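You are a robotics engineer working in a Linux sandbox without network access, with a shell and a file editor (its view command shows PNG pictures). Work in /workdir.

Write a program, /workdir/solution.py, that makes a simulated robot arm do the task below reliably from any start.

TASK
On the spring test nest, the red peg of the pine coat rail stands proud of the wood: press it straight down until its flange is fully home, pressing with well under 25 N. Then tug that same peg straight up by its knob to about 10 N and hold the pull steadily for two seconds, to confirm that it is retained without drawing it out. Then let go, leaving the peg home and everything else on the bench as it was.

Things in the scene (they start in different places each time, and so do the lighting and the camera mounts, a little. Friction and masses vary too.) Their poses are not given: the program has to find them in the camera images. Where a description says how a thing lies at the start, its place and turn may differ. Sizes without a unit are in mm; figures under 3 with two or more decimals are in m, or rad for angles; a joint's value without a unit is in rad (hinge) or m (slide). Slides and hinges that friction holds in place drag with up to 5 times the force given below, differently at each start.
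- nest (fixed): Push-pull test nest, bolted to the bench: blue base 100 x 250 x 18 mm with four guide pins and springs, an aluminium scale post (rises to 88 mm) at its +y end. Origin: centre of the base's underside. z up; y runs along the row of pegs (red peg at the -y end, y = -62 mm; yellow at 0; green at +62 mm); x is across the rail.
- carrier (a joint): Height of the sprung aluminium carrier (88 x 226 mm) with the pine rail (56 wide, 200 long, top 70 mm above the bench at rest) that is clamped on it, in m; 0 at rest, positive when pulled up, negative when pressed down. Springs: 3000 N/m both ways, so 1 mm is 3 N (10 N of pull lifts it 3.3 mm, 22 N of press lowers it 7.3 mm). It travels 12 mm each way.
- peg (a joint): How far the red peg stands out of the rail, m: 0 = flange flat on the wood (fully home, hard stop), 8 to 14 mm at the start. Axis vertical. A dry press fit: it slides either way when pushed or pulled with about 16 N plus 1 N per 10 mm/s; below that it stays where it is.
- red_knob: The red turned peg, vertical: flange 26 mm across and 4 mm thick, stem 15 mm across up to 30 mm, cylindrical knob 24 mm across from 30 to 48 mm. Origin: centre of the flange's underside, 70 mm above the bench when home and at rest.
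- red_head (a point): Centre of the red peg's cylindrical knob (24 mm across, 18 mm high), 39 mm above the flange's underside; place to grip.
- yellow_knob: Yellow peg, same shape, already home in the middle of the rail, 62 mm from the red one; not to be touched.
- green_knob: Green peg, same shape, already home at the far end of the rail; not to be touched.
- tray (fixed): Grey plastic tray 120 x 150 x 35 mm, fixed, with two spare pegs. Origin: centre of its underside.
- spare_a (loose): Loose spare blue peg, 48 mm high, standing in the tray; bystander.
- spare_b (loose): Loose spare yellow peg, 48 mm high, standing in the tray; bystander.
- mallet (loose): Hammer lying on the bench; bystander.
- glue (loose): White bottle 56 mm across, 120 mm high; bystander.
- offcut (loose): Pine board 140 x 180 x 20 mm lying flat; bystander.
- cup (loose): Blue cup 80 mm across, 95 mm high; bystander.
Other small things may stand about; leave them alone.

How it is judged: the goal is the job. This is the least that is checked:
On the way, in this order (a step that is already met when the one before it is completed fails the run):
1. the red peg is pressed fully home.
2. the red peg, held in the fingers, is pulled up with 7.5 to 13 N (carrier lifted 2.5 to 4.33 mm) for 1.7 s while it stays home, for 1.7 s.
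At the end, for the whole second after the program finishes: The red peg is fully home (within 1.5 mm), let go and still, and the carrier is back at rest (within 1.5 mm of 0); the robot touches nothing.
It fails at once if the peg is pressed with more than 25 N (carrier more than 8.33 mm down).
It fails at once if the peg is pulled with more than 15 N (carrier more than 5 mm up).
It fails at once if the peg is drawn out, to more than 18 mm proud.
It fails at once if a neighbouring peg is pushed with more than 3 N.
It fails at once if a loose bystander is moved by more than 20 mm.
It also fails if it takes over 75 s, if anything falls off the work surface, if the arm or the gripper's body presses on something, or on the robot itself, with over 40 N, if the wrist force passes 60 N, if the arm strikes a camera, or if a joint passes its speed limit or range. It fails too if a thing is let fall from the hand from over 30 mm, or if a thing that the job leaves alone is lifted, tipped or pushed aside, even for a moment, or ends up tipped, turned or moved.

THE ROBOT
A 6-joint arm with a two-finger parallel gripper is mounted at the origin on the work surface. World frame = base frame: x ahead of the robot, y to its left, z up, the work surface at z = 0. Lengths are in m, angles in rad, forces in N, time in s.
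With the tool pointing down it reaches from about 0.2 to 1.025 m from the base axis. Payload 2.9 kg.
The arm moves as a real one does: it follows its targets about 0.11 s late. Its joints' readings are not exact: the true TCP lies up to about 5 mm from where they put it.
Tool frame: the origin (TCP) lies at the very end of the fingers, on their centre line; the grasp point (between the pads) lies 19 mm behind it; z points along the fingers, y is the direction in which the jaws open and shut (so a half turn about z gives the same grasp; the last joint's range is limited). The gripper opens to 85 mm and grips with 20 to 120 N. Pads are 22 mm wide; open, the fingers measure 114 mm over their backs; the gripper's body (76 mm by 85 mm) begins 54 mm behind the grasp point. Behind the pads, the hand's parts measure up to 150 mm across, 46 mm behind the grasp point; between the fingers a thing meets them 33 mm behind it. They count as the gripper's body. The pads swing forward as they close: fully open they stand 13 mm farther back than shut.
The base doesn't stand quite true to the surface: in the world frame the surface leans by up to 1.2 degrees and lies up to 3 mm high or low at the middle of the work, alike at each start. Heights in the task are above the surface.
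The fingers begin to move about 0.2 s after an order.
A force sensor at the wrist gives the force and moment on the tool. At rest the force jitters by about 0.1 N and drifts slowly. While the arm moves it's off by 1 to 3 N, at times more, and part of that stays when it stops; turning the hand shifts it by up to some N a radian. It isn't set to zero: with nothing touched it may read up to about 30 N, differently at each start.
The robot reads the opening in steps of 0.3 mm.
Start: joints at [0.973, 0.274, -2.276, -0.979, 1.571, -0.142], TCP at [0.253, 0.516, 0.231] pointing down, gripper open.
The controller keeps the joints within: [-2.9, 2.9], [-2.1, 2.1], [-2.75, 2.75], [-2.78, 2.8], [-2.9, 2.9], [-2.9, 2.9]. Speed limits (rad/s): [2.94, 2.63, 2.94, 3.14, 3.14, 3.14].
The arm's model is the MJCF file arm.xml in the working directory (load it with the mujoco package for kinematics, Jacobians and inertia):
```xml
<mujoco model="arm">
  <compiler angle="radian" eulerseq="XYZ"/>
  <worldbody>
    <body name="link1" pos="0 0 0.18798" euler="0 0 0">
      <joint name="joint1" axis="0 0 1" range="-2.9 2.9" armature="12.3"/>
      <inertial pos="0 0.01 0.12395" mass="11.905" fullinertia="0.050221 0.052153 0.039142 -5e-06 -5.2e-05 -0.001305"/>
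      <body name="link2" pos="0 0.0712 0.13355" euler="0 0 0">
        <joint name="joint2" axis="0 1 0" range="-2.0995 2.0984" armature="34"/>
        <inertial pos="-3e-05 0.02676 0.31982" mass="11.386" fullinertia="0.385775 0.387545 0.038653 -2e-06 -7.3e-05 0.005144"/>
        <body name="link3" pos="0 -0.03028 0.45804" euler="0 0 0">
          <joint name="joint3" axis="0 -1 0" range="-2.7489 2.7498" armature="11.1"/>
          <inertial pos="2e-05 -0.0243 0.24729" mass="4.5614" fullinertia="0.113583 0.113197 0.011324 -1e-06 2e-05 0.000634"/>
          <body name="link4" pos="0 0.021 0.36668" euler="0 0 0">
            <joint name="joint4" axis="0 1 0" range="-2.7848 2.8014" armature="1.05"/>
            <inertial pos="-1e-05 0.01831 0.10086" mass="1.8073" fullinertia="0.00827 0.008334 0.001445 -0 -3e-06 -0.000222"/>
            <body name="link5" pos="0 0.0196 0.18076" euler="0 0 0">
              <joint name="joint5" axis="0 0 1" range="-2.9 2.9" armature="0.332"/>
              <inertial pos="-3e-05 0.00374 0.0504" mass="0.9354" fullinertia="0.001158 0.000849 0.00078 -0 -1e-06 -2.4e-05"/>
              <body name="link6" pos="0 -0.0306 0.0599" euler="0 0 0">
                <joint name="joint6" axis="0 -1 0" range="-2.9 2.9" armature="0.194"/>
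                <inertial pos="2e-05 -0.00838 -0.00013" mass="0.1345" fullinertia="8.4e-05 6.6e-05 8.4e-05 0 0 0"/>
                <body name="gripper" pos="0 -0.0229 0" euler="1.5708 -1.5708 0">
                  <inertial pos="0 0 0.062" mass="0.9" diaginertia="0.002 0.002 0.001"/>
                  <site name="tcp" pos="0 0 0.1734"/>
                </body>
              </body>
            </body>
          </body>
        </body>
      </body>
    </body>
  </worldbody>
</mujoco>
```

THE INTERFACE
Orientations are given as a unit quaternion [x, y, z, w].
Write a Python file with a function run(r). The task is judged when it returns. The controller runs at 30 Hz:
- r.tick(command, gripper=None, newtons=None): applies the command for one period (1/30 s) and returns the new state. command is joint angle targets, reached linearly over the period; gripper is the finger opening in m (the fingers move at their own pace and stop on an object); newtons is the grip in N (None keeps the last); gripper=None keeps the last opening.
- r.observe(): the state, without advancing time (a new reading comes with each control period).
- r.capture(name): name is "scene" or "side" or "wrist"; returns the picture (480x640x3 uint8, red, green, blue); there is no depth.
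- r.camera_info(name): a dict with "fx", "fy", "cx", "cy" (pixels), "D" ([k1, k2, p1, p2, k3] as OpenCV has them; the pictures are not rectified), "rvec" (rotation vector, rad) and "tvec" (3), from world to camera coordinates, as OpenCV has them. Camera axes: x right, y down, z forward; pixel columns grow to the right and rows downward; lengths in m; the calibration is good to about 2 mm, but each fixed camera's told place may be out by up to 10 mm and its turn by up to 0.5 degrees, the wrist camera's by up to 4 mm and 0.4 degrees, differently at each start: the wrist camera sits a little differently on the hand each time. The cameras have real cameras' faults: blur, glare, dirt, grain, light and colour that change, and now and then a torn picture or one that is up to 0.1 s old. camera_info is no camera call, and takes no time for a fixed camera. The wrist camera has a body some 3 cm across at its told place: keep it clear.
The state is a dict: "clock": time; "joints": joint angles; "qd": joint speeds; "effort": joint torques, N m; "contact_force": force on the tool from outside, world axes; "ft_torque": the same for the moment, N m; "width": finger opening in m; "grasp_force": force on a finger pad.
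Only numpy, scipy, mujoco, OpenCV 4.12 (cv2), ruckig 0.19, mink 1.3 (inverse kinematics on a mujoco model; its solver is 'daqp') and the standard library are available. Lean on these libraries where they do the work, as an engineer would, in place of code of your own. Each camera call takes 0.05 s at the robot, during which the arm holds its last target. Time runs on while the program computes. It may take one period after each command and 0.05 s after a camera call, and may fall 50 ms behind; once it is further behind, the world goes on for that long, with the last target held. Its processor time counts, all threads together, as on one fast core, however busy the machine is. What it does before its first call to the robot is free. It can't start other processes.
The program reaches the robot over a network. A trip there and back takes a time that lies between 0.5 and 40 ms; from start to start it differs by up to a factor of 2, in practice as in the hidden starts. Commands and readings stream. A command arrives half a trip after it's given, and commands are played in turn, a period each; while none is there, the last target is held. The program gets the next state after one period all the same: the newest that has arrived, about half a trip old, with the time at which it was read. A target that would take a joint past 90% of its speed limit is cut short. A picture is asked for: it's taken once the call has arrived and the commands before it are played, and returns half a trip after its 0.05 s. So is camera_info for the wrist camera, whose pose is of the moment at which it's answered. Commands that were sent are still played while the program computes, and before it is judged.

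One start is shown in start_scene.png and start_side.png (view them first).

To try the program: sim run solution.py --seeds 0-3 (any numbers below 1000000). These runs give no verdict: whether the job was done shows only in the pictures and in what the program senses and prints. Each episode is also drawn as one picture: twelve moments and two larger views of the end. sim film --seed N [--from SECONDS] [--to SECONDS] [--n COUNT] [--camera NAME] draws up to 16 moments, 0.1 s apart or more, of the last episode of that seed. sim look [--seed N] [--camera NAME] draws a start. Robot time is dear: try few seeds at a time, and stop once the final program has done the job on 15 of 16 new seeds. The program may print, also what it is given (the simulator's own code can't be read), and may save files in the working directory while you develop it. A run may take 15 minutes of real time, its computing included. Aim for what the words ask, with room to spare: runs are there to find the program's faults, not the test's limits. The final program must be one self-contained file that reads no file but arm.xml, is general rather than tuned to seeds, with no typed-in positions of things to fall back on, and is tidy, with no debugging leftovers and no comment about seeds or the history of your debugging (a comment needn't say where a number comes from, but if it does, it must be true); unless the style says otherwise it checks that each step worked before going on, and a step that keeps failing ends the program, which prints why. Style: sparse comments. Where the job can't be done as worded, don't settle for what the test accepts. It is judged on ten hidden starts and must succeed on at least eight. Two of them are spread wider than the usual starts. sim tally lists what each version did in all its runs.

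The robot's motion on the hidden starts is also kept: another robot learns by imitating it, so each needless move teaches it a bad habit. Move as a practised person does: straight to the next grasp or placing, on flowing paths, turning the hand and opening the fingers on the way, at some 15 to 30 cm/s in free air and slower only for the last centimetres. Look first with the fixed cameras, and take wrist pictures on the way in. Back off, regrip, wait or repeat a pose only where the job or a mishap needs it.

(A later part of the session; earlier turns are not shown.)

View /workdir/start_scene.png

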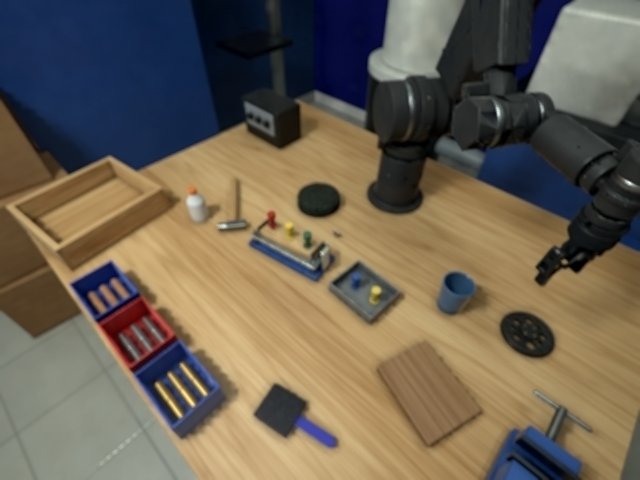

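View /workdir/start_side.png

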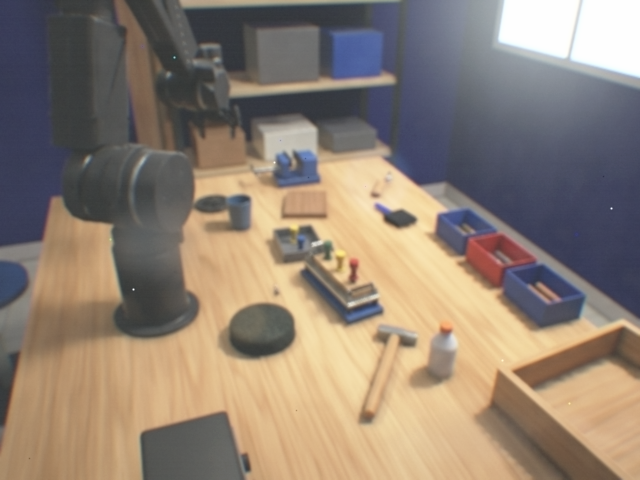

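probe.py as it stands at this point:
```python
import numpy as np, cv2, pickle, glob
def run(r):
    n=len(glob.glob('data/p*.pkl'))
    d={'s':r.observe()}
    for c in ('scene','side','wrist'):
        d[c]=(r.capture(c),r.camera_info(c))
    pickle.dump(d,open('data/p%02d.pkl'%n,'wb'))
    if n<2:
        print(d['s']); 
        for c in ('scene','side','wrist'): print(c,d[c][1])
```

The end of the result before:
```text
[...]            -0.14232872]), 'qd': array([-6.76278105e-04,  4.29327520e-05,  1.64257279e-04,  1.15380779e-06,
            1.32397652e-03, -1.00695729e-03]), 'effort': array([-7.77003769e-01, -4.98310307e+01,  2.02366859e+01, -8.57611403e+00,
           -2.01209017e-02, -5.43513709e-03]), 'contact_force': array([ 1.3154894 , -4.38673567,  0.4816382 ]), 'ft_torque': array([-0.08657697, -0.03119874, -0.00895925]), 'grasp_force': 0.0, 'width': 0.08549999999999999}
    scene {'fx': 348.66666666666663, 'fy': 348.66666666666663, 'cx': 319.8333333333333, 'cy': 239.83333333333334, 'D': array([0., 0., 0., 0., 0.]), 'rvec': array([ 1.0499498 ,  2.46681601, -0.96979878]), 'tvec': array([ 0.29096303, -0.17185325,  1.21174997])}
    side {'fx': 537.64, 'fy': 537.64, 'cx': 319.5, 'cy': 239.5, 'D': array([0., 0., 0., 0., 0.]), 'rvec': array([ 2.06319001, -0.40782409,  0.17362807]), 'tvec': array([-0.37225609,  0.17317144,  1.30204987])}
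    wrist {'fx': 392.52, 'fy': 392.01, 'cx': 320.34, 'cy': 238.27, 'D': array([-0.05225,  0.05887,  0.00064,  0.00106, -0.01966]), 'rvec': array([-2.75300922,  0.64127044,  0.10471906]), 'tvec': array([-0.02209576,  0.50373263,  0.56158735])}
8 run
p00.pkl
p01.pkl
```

```bash
cd /workdir; ls -la data pics; sed -i "s/n=len(glob.glob('data\/p\*.pkl'))/import uuid; n=uuid.uuid4().hex[:6]/; s/p%02d/p%s/; s/if n<2:/print(n)\n    if 0:/" probe.py; rm data/*; sim run probe.py --seeds 0-15 | grep -v -e peaks -e printed | paste - - ; ls data
```

```text
data:
total 5416
drwxr-xr-x 2 agent agent    4096 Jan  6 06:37 .
drwxr-xr-x 4 agent agent    4096 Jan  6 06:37 ..
-rw-r--r-- 1 agent agent 2766309 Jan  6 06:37 p00.pkl
-rw-r--r-- 1 agent agent 2766309 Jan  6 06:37 p01.pkl

pics:
total 708
drwxr-xr-x 2 agent agent   4096 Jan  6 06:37 .
drwxr-xr-x 4 agent agent   4096 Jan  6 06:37 ..
-rw-r--r-- 1 agent agent 373497 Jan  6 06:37 look_1.png
-rw-r--r-- 1 agent agent 339805 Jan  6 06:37 look_2.png
seed 0: ran (1.57 s)	    ec89f2
seed 1: ran (1.52 s)	    de7d07
seed 2: ran (1.52 s)	    d97aaf
seed 3: ran (1.52 s)	    2d582e
seed 4: ran (1.54 s)	    295eef
seed 5: ran (1.57 s)	    c14b60
seed 6: ran (1.54 s)	    58cb2f
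seed 7: ran (1.53 s)	    64156d
seed 8: ran (1.53 s)	    757340
seed 9: ran (1.52 s)	    244b7a
seed 10: ran (1.55 s)	    687461
seed 11: ran (1.53 s)	    9b68e6
seed 12: ran (1.54 s)	    c46c80
seed 13: ran (1.52 s)	    5a7564
seed 14: ran (1.52 s)	    2bb932
seed 15: ran (1.52 s)	    75b40a
16 run	
p244b7a.pkl
p295eef.pkl
p2bb932.pkl
p2d582e.pkl
p58cb2f.pkl
p5a7564.pkl
p64156d.pkl
p687461.pkl
p757340.pkl
p75b40a.pkl
p9b68e6.pkl
pc14b60.pkl
pc46c80.pkl
pd97aaf.pkl
pde7d07.pkl
pec89f2.pkl
```

```bash
cd /workdir; i=0; for n in ec89f2 de7d07 d97aaf 2d582e 295eef c14b60 58cb2f 64156d 757340 244b7a 687461 9b68e6 c46c80 5a7564 2bb932 75b40a; do mv data/p$n.pkl data/s$i.pkl; i=$((i+1)); done
cat > m.py <<'E'
import pickle,cv2,numpy as np
D=[pickle.load(open(f'data/s{i}.pkl','rb')) for i in range(16)]
for c,sl in (('scene',np.s_[110:380,100:500]),('side',np.s_[150:420,170:570]),('wrist',np.s_[250:480,0:640])):
    im=[d[c][0][sl] for d in D]
    w=4 if c!='wrist' else 3
    im=im[:len(im)//w*w]
    cv2.imwrite(f'pics/m_{c}.png',np.vstack([np.hstack(im[i:i+w]) for i in range(0,len(im),w)])[...,::-1])
import mujoco
m=mujoco.MjModel.from_xml_path('arm.xml');d=mujoco.MjData(m);d.qpos[:]=D[0]['s']['joints'];mujoco.mj_kinematics(m,d)
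R=d.site_xmat[0].reshape(3,3);p=d.site_xpos[0];print(R,p)
for c in('scene','side','wrist'):
    ci=D[0][c][1];Rc=cv2.Rodrigues(ci['rvec'])[0];pc=-Rc.T@ci['tvec'];print(c,pc)
print(R.T@Rc.T,R.T@(pc-p))
E
python m.py
```

View /workdir/pics/m_scene.png

View /workdir/pics/m_side.png

View /workdir/pics/m_wrist.png

```text
[[ 4.40135417e-01  8.97931159e-01 -6.69670962e-04]
 [ 8.97930656e-01 -4.40135891e-01 -9.66781170e-04]
 [-1.16284916e-03 -1.75803453e-04 -9.99999308e-01]] [0.25291754 0.51597425 0.23081357]
scene [0.89715453 0.46144422 0.80997519]
side [ 0.02929401 -1.11226758  0.76534414]
wrist [0.30965365 0.57805238 0.37362149]
[[-2.04084413e-03 -9.49122164e-01 -3.14901497e-01]
 [ 9.99997858e-01 -1.82846755e-03 -9.69829255e-04]
 [ 3.44699273e-04 -3.14902802e-01  9.49123863e-01]] [ 0.08054736  0.0235972  -0.14290583]
```

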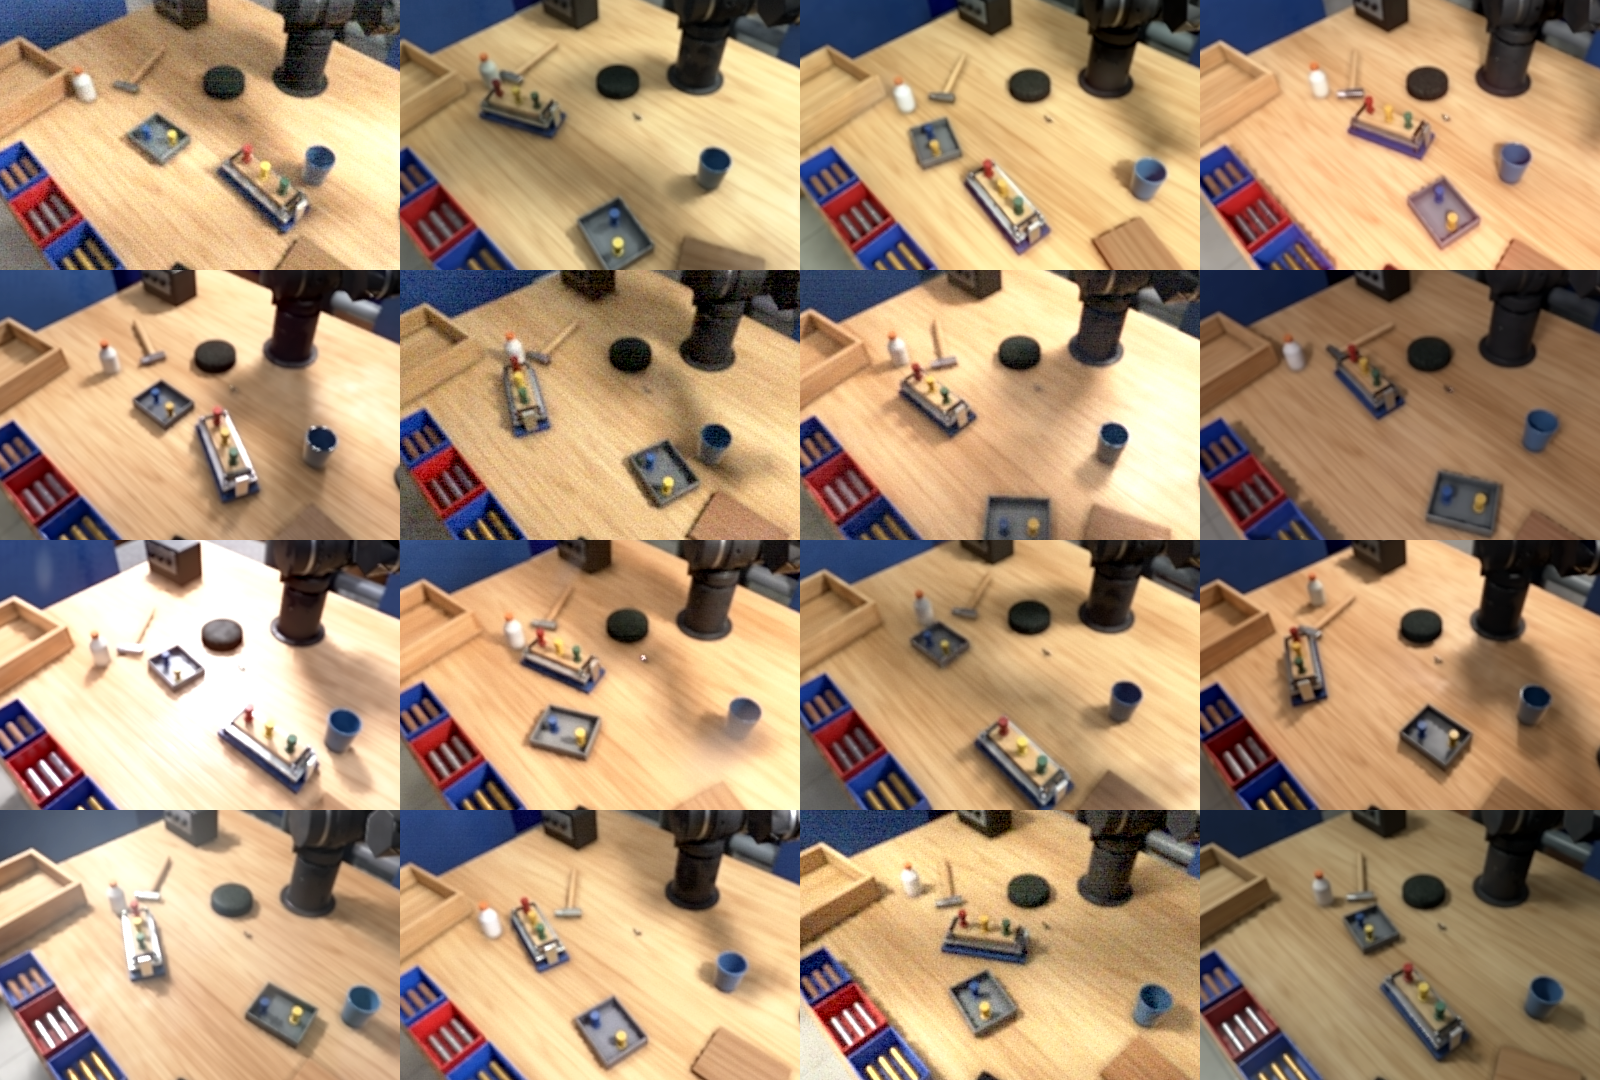

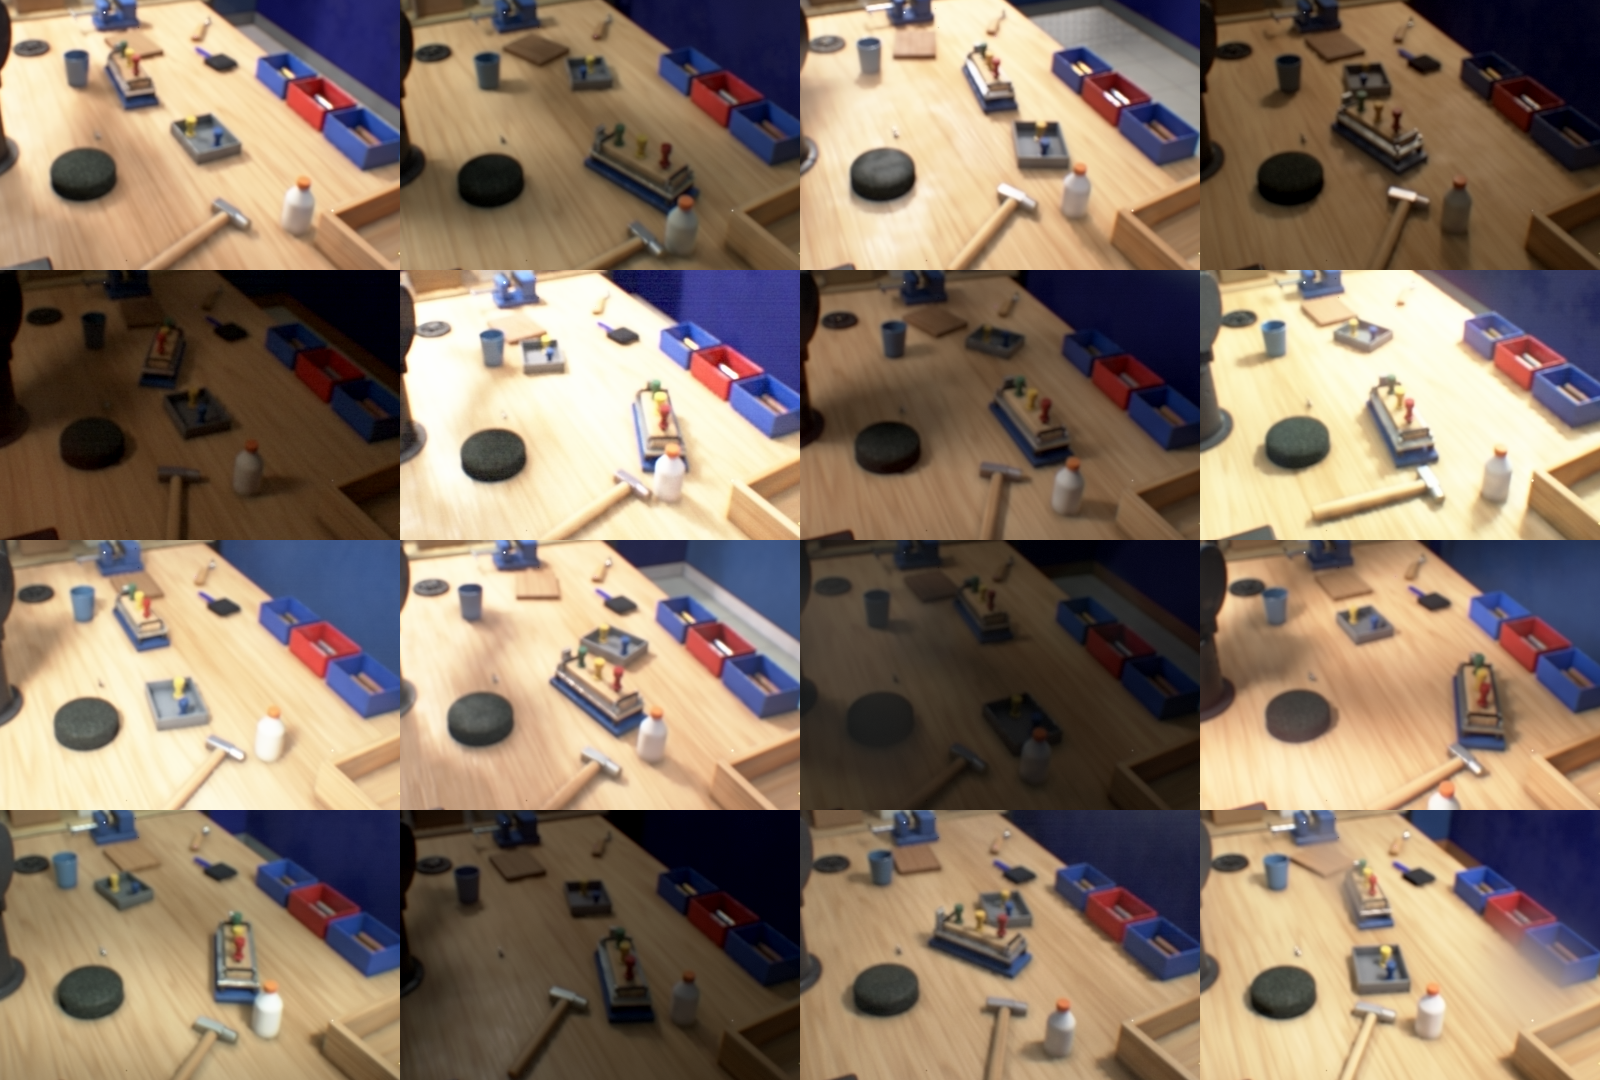

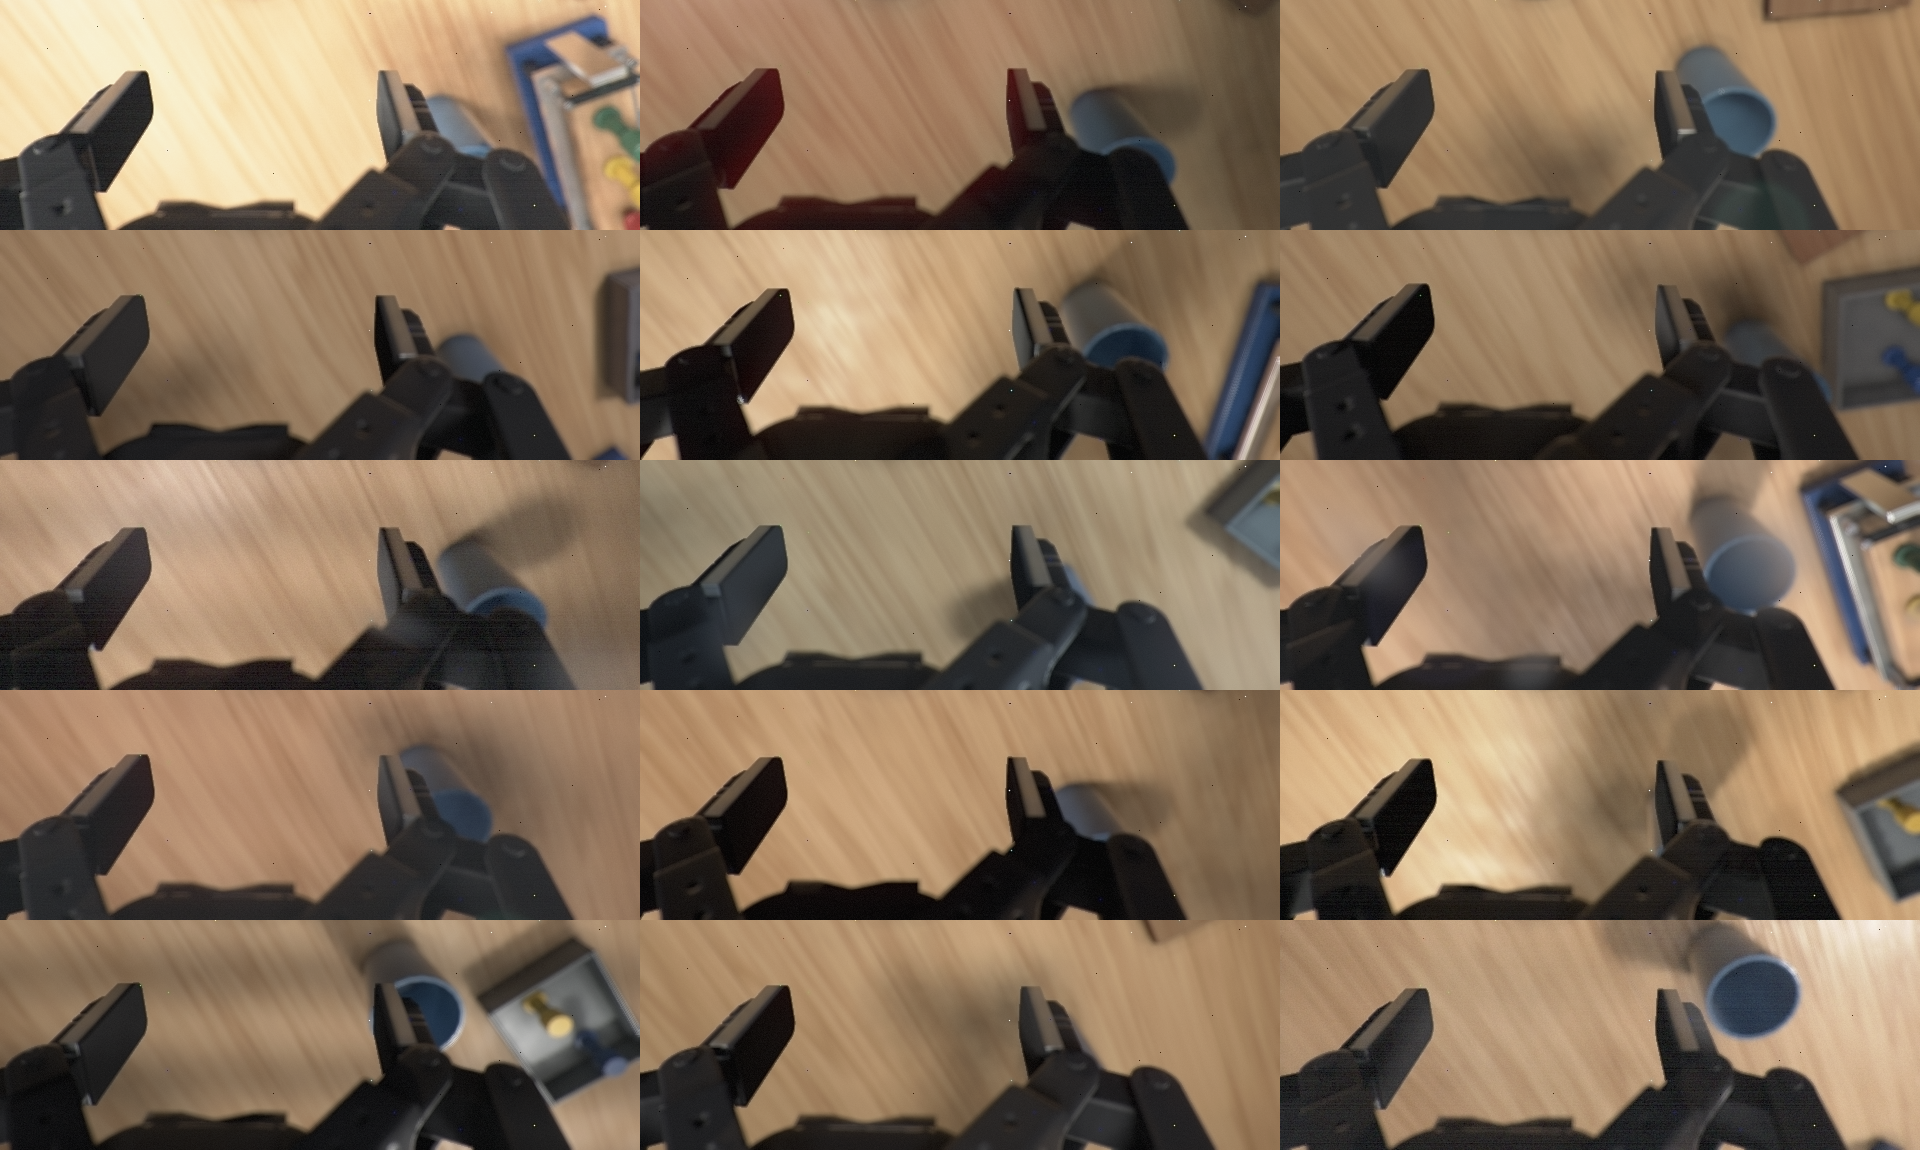

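```bash
cd /workdir; cat > v.py <<'E'
import cv2, numpy as np
PITCH=0.062
class View:
    def __init__(s, image, info, R=None, t=None):
        s.image=image
        s.K=np.array([[info['fx'],0,info['cx']],[0,info['fy'],info['cy']],[0,0,1.]])
        s.D=np.asarray(info['D'],float)
        s.R=cv2.Rodrigues(np.asarray(info['rvec'],float))[0] if R is None else R
        s.t=np.asarray(info['tvec'],float) if t is None else t
def colour_maps(image, blur):
    f=cv2.GaussianBlur(cv2.medianBlur(image,3).astype(np.float32),(0,0),blur)
    r,g,b=cv2.split(cv2.log(f+0.06*float(np.median(f[::8,::8]))+3))
    return r-np.maximum(g,b) , np.minimum(r,g)-b-np.abs(r-g)*0.7, g-r-np.maximum(b-g,0)*1.5
def spots(image):
    out=[]
    for m in colour_maps(image,1.2):
        out.append(m-cv2.morphologyEx(m,cv2.MORPH_OPEN,np.ones((19,19),np.uint8)))
    return out
E
cat > t.py <<'E'
from v import *
import pickle
D=[pickle.load(open(f'data/s{i}.pkl','rb')) for i in range(16)]
for c,sl in (('scene',np.s_[110:380,100:500]),('side',np.s_[150:420,170:570])):
    im=[]
    for d in D:
        r,y,g=spots(d[c][0]); im.append(np.clip(np.dstack([y,g,r])[sl]*400,0,255).astype('u1'))
    cv2.imwrite(f'pics/m_{c}.png',np.vstack([np.hstack(im[i:i+4]) for i in range(0,16,4)]))
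a=np.mean([d['wrist'][0].astype(float)/d['wrist'][0].mean()*130 for d in D],0)
x=np.vstack([a[300:460,40:460],D[2]['wrist'][0][300:460,40:460]])
cv2.imwrite('pics/m_wrist.png',cv2.resize(x[...,::-1].clip(0,255).astype('u1'),None,fx=4,fy=4,interpolation=cv2.INTER_CUBIC))
E
python t.py
```

View /workdir/pics/m_scene.png

View /workdir/pics/m_side.png

View /workdir/pics/m_wrist.png

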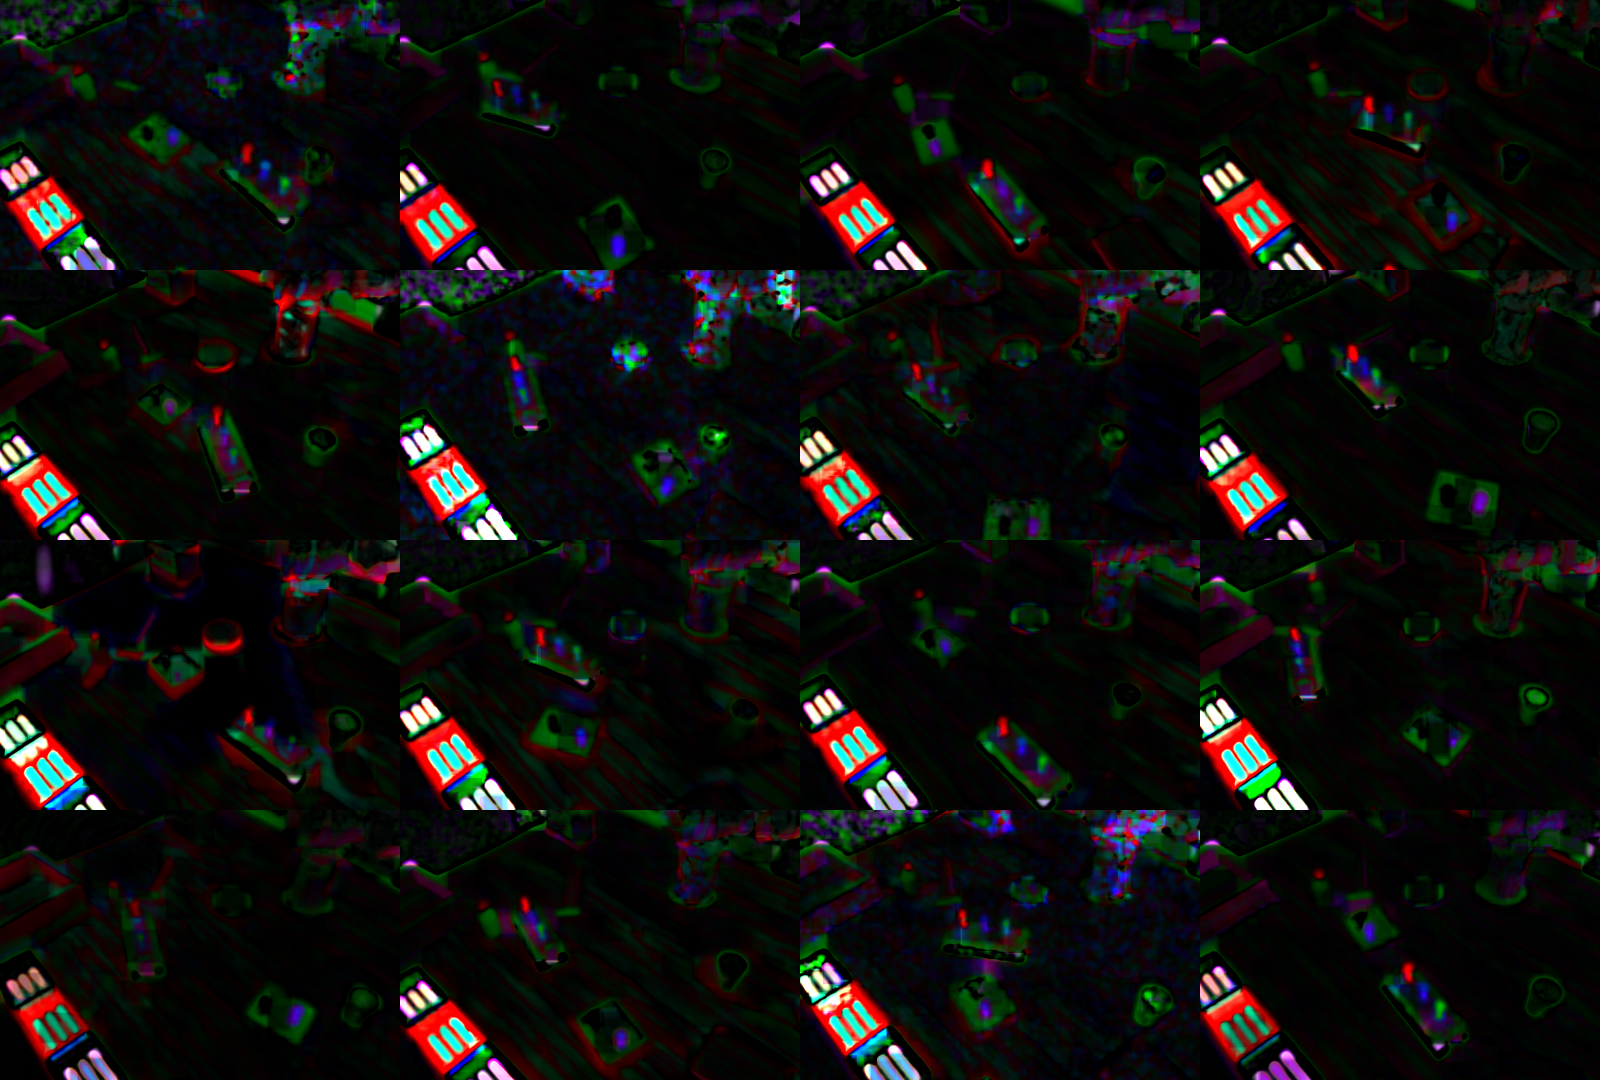

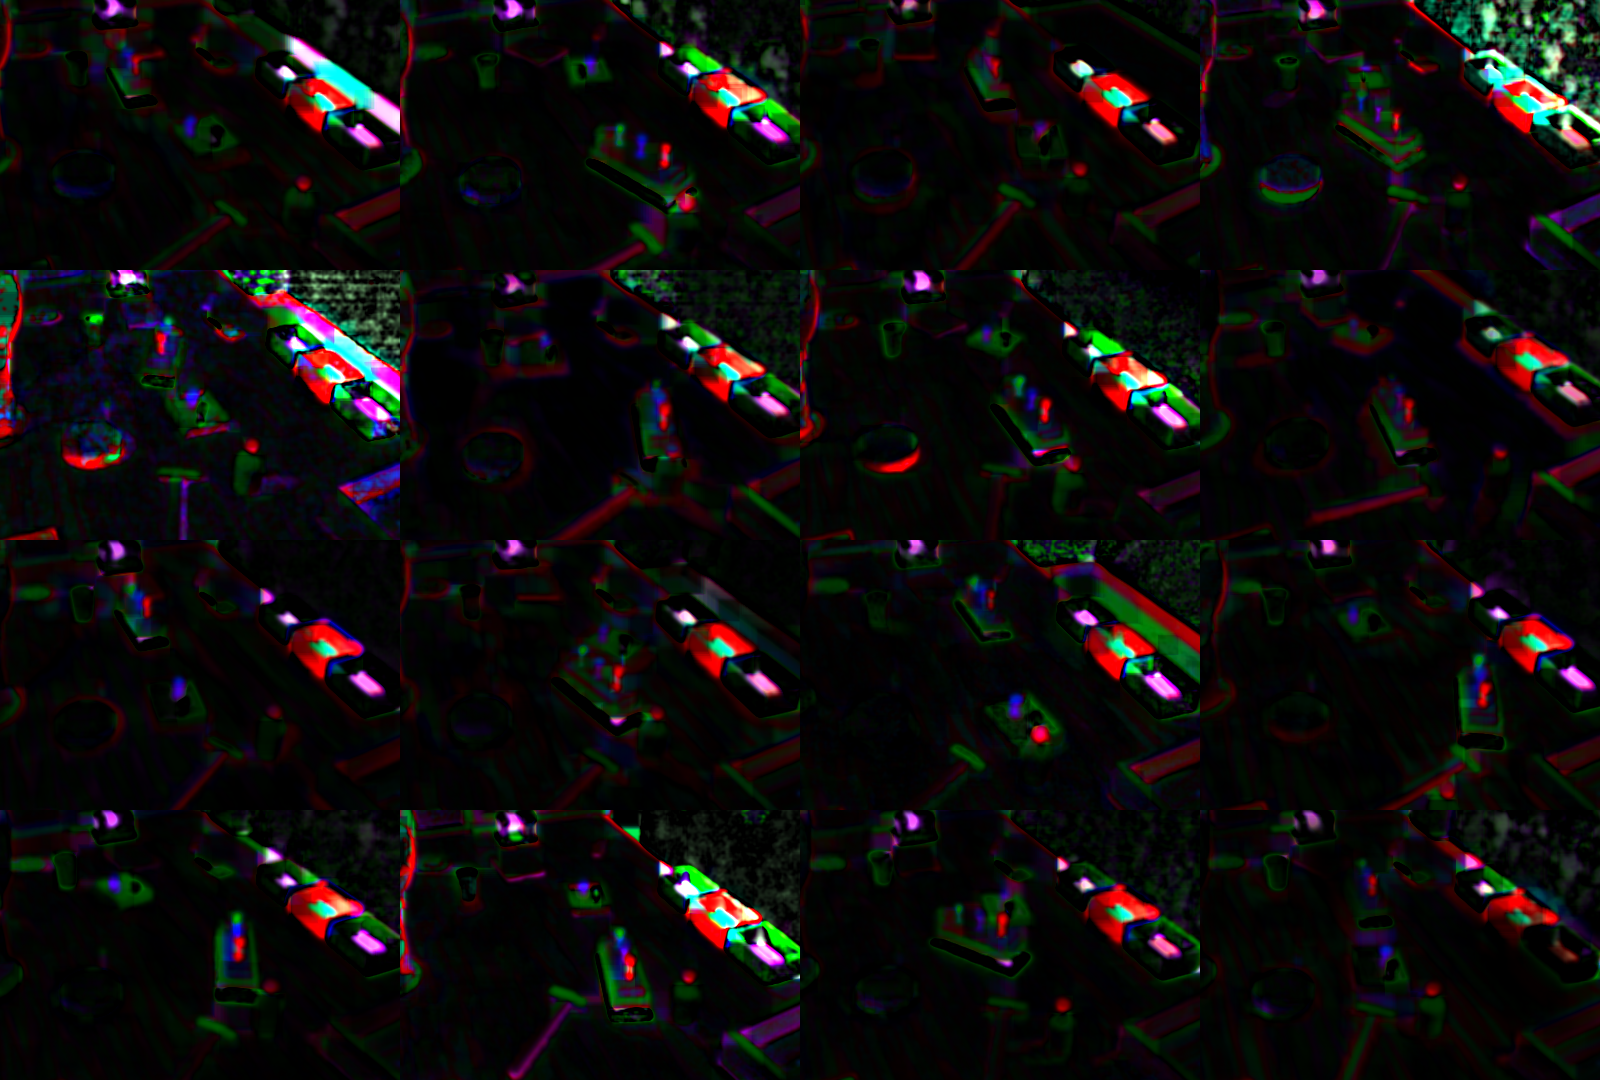

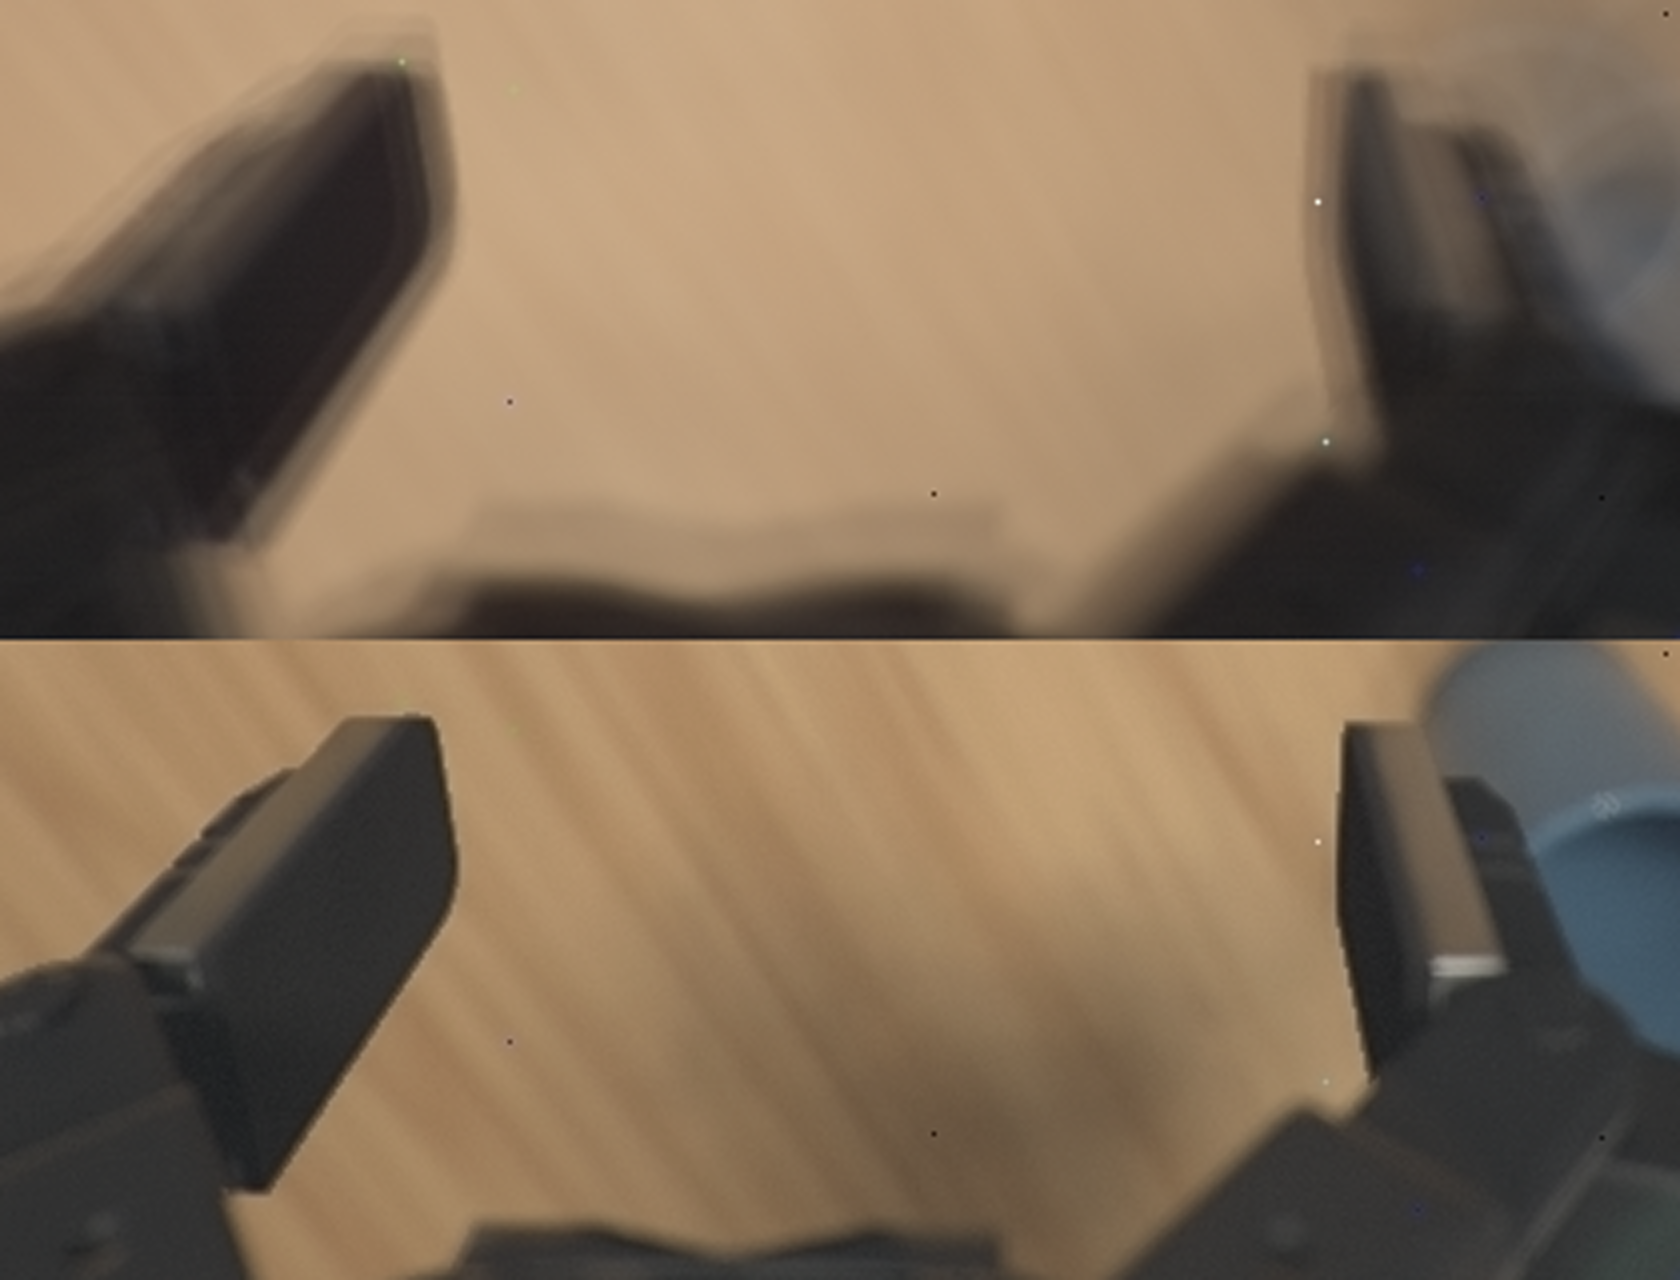

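```bash
cd /workdir; cat > v.py <<'E'
import cv2
import mujoco
import numpy as np
from scipy.spatial.transform import Rotation

PITCH = 0.062
RAIL_TOP = 0.070
PEG_HEIGHT = 0.048
KNOB_RADIUS = 0.012
PROUD = 0.011

# Log colour ratios (red/green, green/blue).
RED, YELLOW, GREEN = (0.80, 0.10), (0.12, 0.80), (-0.25, 0.25)
BLUE, WOOD = (-0.25, -0.45), (0.20, 0.30)


def rot_z(angle):
    c, s = np.cos(angle), np.sin(angle)
    return np.array([[c, -s, 0], [s, c, 0], [0, 0, 1]])


def wrap(angle):
    return (angle + np.pi) % (2 * np.pi) - np.pi


class Camera:
    """A calibrated camera; the columns of `axes` are its axes in the outer frame."""

    def __init__(self, info, axes=None, place=None):
        self.info = info
        if axes is None:
            axes = Rotation.from_rotvec(info["rvec"]).as_matrix().T
            place = -axes @ np.asarray(info["tvec"])
        self.axes, self.place = axes, place
        self.focal = np.array([info["fx"], info["fy"]])
        self.centre = np.array([info["cx"], info["cy"]])

    def moved(self, rot, shift):
        return Camera(self.info, rot @ self.axes, rot @ self.place + shift)

    def project(self, points):
        # Written out because cv2.projectPoints also builds Jacobians, which is too slow here.
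        p = (points - self.place) @ self.axes
        depth = np.maximum(p[..., 2], 1e-3)
        x, y = p[..., 0] / depth, p[..., 1] / depth
        k1, k2, p1, p2, k3 = self.info["D"]
        rr = np.minimum(x * x + y * y, 1.5)
        radial = 1 + rr * (k1 + rr * (k2 + rr * k3))
        u = x * radial + 2 * p1 * x * y + p2 * (rr + 2 * x * x)
        v = y * radial + 2 * p2 * x * y + p1 * (rr + 2 * y * y)
        return np.stack([u, v], -1) * self.focal + self.centre

    def at_height(self, pixels, z):
        flat = (np.asarray(pixels, float).reshape(-1, 1, 2) - self.centre) / self.focal
        flat = cv2.undistortPoints(flat, np.eye(3), np.asarray(self.info["D"], float))[:, 0]
        rays = np.c_[flat, np.ones(len(flat))] @ self.axes.T
        return self.place + rays * ((z - self.place[2]) / rays[:, 2:])


def sample(image, pixels):
    grid = pixels.reshape(-1, pixels.shape[-2], 2).astype(np.float32)
    values = cv2.remap(image, grid, None, cv2.INTER_LINEAR, borderMode=cv2.BORDER_REPLICATE)
    return values.reshape(pixels.shape[:-1] + image.shape[2:])


def log_image(image, blur):
    smooth = cv2.GaussianBlur(cv2.medianBlur(image, 3).astype(np.float32), (0, 0), blur)
    return cv2.log(smooth + np.float32(3 + 0.06 * np.median(image[::8, ::8])))


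def chroma(image, blur):
    return cv2.transform(log_image(image, blur), np.float32([[1, -1, 0], [0, 1, -1]]))


def nest_model():
    """Points of the nest with their colours, weights and facings.

    The origin is on the bench under the red peg, and x runs along the row.
    """
    parts = [(colour, [(i * PITCH, 0, RAIL_TOP + lift + z) for z in np.linspace(0.014, 0.044, 5)], (0, 0), 1.0)
             for i, (colour, lift) in enumerate([(RED, PROUD), (YELLOW, 0), (GREEN, 0)])]
    along = PITCH + np.linspace(-0.11, 0.11, 8)
    across = np.linspace(-0.035, 0.035, 3)
    for side in (-1, 1):
        parts += [
            (BLUE, [(x, side * 0.050, 0.012) for x in along], (0, side), 0.6),
            (BLUE, [(PITCH + side * 0.125, y, 0.012) for y in across], (side, 0), 0.3),
            (WOOD, [(x, side * 0.075, 0) for x in along], (0, side), 0.5),
            (WOOD, [(PITCH + side * 0.150, y, 0) for y in across], (side, 0), 0.2),
            (WOOD, [(x, side * 0.020, RAIL_TOP) for x in np.linspace(-0.02, 0.14, 6)], (0, side), 0.5)]
    rows = [(p, colour, facing + (0,), weight / len(points))
            for colour, points, facing, weight in parts for p in points]
    return [np.array(column, float) for column in zip(*rows)]


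def find_nest(image, camera, spots=25):
    """Guesses (score, red knob's top, heading of the row), one for each red spot, best first."""
    colours = chroma(image, 1.0)
    red = colours[..., 0] - 0.5 * np.abs(colours[..., 1])
    red = cv2.GaussianBlur(red, (0, 0), 2) - cv2.blur(red, (25, 25))
    rows, cols = np.nonzero((red == cv2.dilate(red, np.ones((11, 11)))) & (red > 0.04))
    if not len(rows):
        return []
    places = camera.at_height(np.c_[cols, rows], RAIL_TOP + PROUD + 0.032)
    reach = np.hypot(places[:, 0], places[:, 1])
    strength = np.where((reach > 0.2) & (reach < 1.0), red[rows, cols], 0)
    points, expected, facing, weights = nest_model()
    headings = np.radians(np.arange(0, 360, 4))
    turns = np.array([rot_z(a).T for a in headings])
    points, facing = points @ turns, facing @ turns
    guesses = []
    for i in np.argsort(-strength)[:min(spots, np.count_nonzero(strength))]:
        foot = places[i] * (1, 1, 0)
        view = (camera.place - foot) * (1, 1, 0)
        w = weights * np.where(facing.any(-1), np.clip(2 * facing @ view / np.linalg.norm(view), 0, 1), 1)
        w = (w / w.sum(1, keepdims=True))[..., None]
        seen = sample(colours, camera.project(points + foot))
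        seen = seen - (w * seen).sum(1, keepdims=True)
        wanted = expected - (w * expected).sum(1, keepdims=True)
        scores = (w * seen * wanted).sum((1, 2)) / np.sqrt(
            ((w * seen ** 2).sum((1, 2)) + 0.002) * (w * wanted ** 2).sum((1, 2)))
        best = scores.argmax()
        guesses.append((scores[best], foot + (0, 0, RAIL_TOP + PROUD + PEG_HEIGHT), headings[best]))
    return sorted(guesses, key=lambda guess: -guess[0])
E
cat > t.py <<'E'
from v import *
import pickle,time
np.set_printoptions(precision=3,suppress=True)
cv2.setNumThreads(1)
D=[pickle.load(open(f'data/s{i}.pkl','rb')) for i in range(16)]
for i,d in enumerate(D):
    o=''
    for c in('scene','side'):
        t=time.time();g=find_nest(d[c][0],Camera(d[c][1]));t=time.time()-t
        o+=f'{g[0][0]:.2f} {g[0][1][:2]} {np.degrees(g[0][2]):.0f} next {g[1][0]:.2f} {g[1][1][:2]} {t:.3f} | '
    print(i,o)
E
python t.py
```

```text
0 0.91 [0.441 0.133] 88 next 0.72 [ 0.838 -0.061] 0.054 | 0.90 [0.45  0.144] 88 next 0.71 [0.428 0.082] 0.051 | 
1 0.93 [ 0.565 -0.323] 112 next 0.78 [ 0.93 -0.05] 0.051 | 0.90 [ 0.551 -0.349] 112 next 0.71 [ 0.523 -0.39 ] 0.051 | 
2 0.80 [0.609 0.066] 80 next 0.75 [ 0.845 -0.   ] 0.049 | 0.87 [0.605 0.058] 76 next 0.73 [ 0.745 -0.224] 0.051 | 
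3 0.90 [ 0.487 -0.15 ] 112 next 0.79 [ 0.932 -0.051] 0.051 | 0.78 [ 0.742 -0.152] 232 next 0.74 [ 0.746 -0.288] 0.051 | 
4 0.90 [0.464 0.072] 64 next 0.77 [ 0.845 -0.049] 0.050 | 0.84 [0.468 0.084] 60 next 0.81 [ 0.809 -0.557] 0.051 | 
5 0.93 [ 0.581 -0.297] 68 next 0.75 [ 0.851 -0.041] 0.051 | 0.90 [ 0.575 -0.289] 68 next 0.75 [ 0.544 -0.331] 0.050 | 
6 0.89 [ 0.569 -0.249] 92 next 0.75 [ 0.935 -0.035] 0.051 | 0.95 [ 0.569 -0.241] 92 next 0.73 [ 0.541 -0.284] 0.050 | 
7 0.87 [ 0.451 -0.242] 84 next 0.80 [ 0.92  -0.061] 0.050 | 0.89 [ 0.445 -0.255] 80 next 0.75 [ 0.426 -0.294] 0.050 | 
8 0.80 [ 0.857 -0.052] 252 next 0.78 [ 0.855 -0.019] 0.050 | 0.94 [0.476 0.139] 88 next 0.71 [ 0.725 -0.268] 0.051 | 
9 0.92 [ 0.515 -0.224] 108 next 0.76 [ 0.843 -0.043] 0.051 | 0.95 [ 0.511 -0.224] 108 next 0.69 [ 0.482 -0.273] 0.049 | 
10 0.90 [0.616 0.143] 92 next 0.78 [ 0.927 -0.054] 0.050 | 0.94 [0.619 0.166] 92 next 0.66 [ 0.734 -0.284] 0.049 | 
11 0.90 [ 0.594 -0.325] 68 next 0.74 [ 0.842 -0.04 ] 0.051 | 0.95 [ 0.598 -0.326] 64 next 0.76 [ 0.569 -0.363] 0.052 | 
12 0.91 [ 0.542 -0.256] 64 next 0.70 [ 0.845 -0.055] 0.051 | 0.92 [ 0.532 -0.246] 60 next 0.68 [ 0.506 -0.288] 0.052 | 
13 0.89 [ 0.507 -0.275] 68 next 0.78 [ 0.845 -0.018] 0.052 | 0.91 [ 0.494 -0.299] 72 next 0.78 [ 0.74  -0.154] 0.054 | 
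14 0.93 [ 0.519 -0.132] 128 next 0.74 [-0.924 -0.178] 0.051 | 0.95 [ 0.511 -0.144] 124 next 0.70 [ 0.718 -0.199] 0.051 | 
15 0.91 [0.538 0.088] 84 next 0.74 [ 0.845 -0.1  ] 0.053 | 0.90 [0.537 0.079] 84 next 0.65 [0.02  0.941] 0.050 |
```

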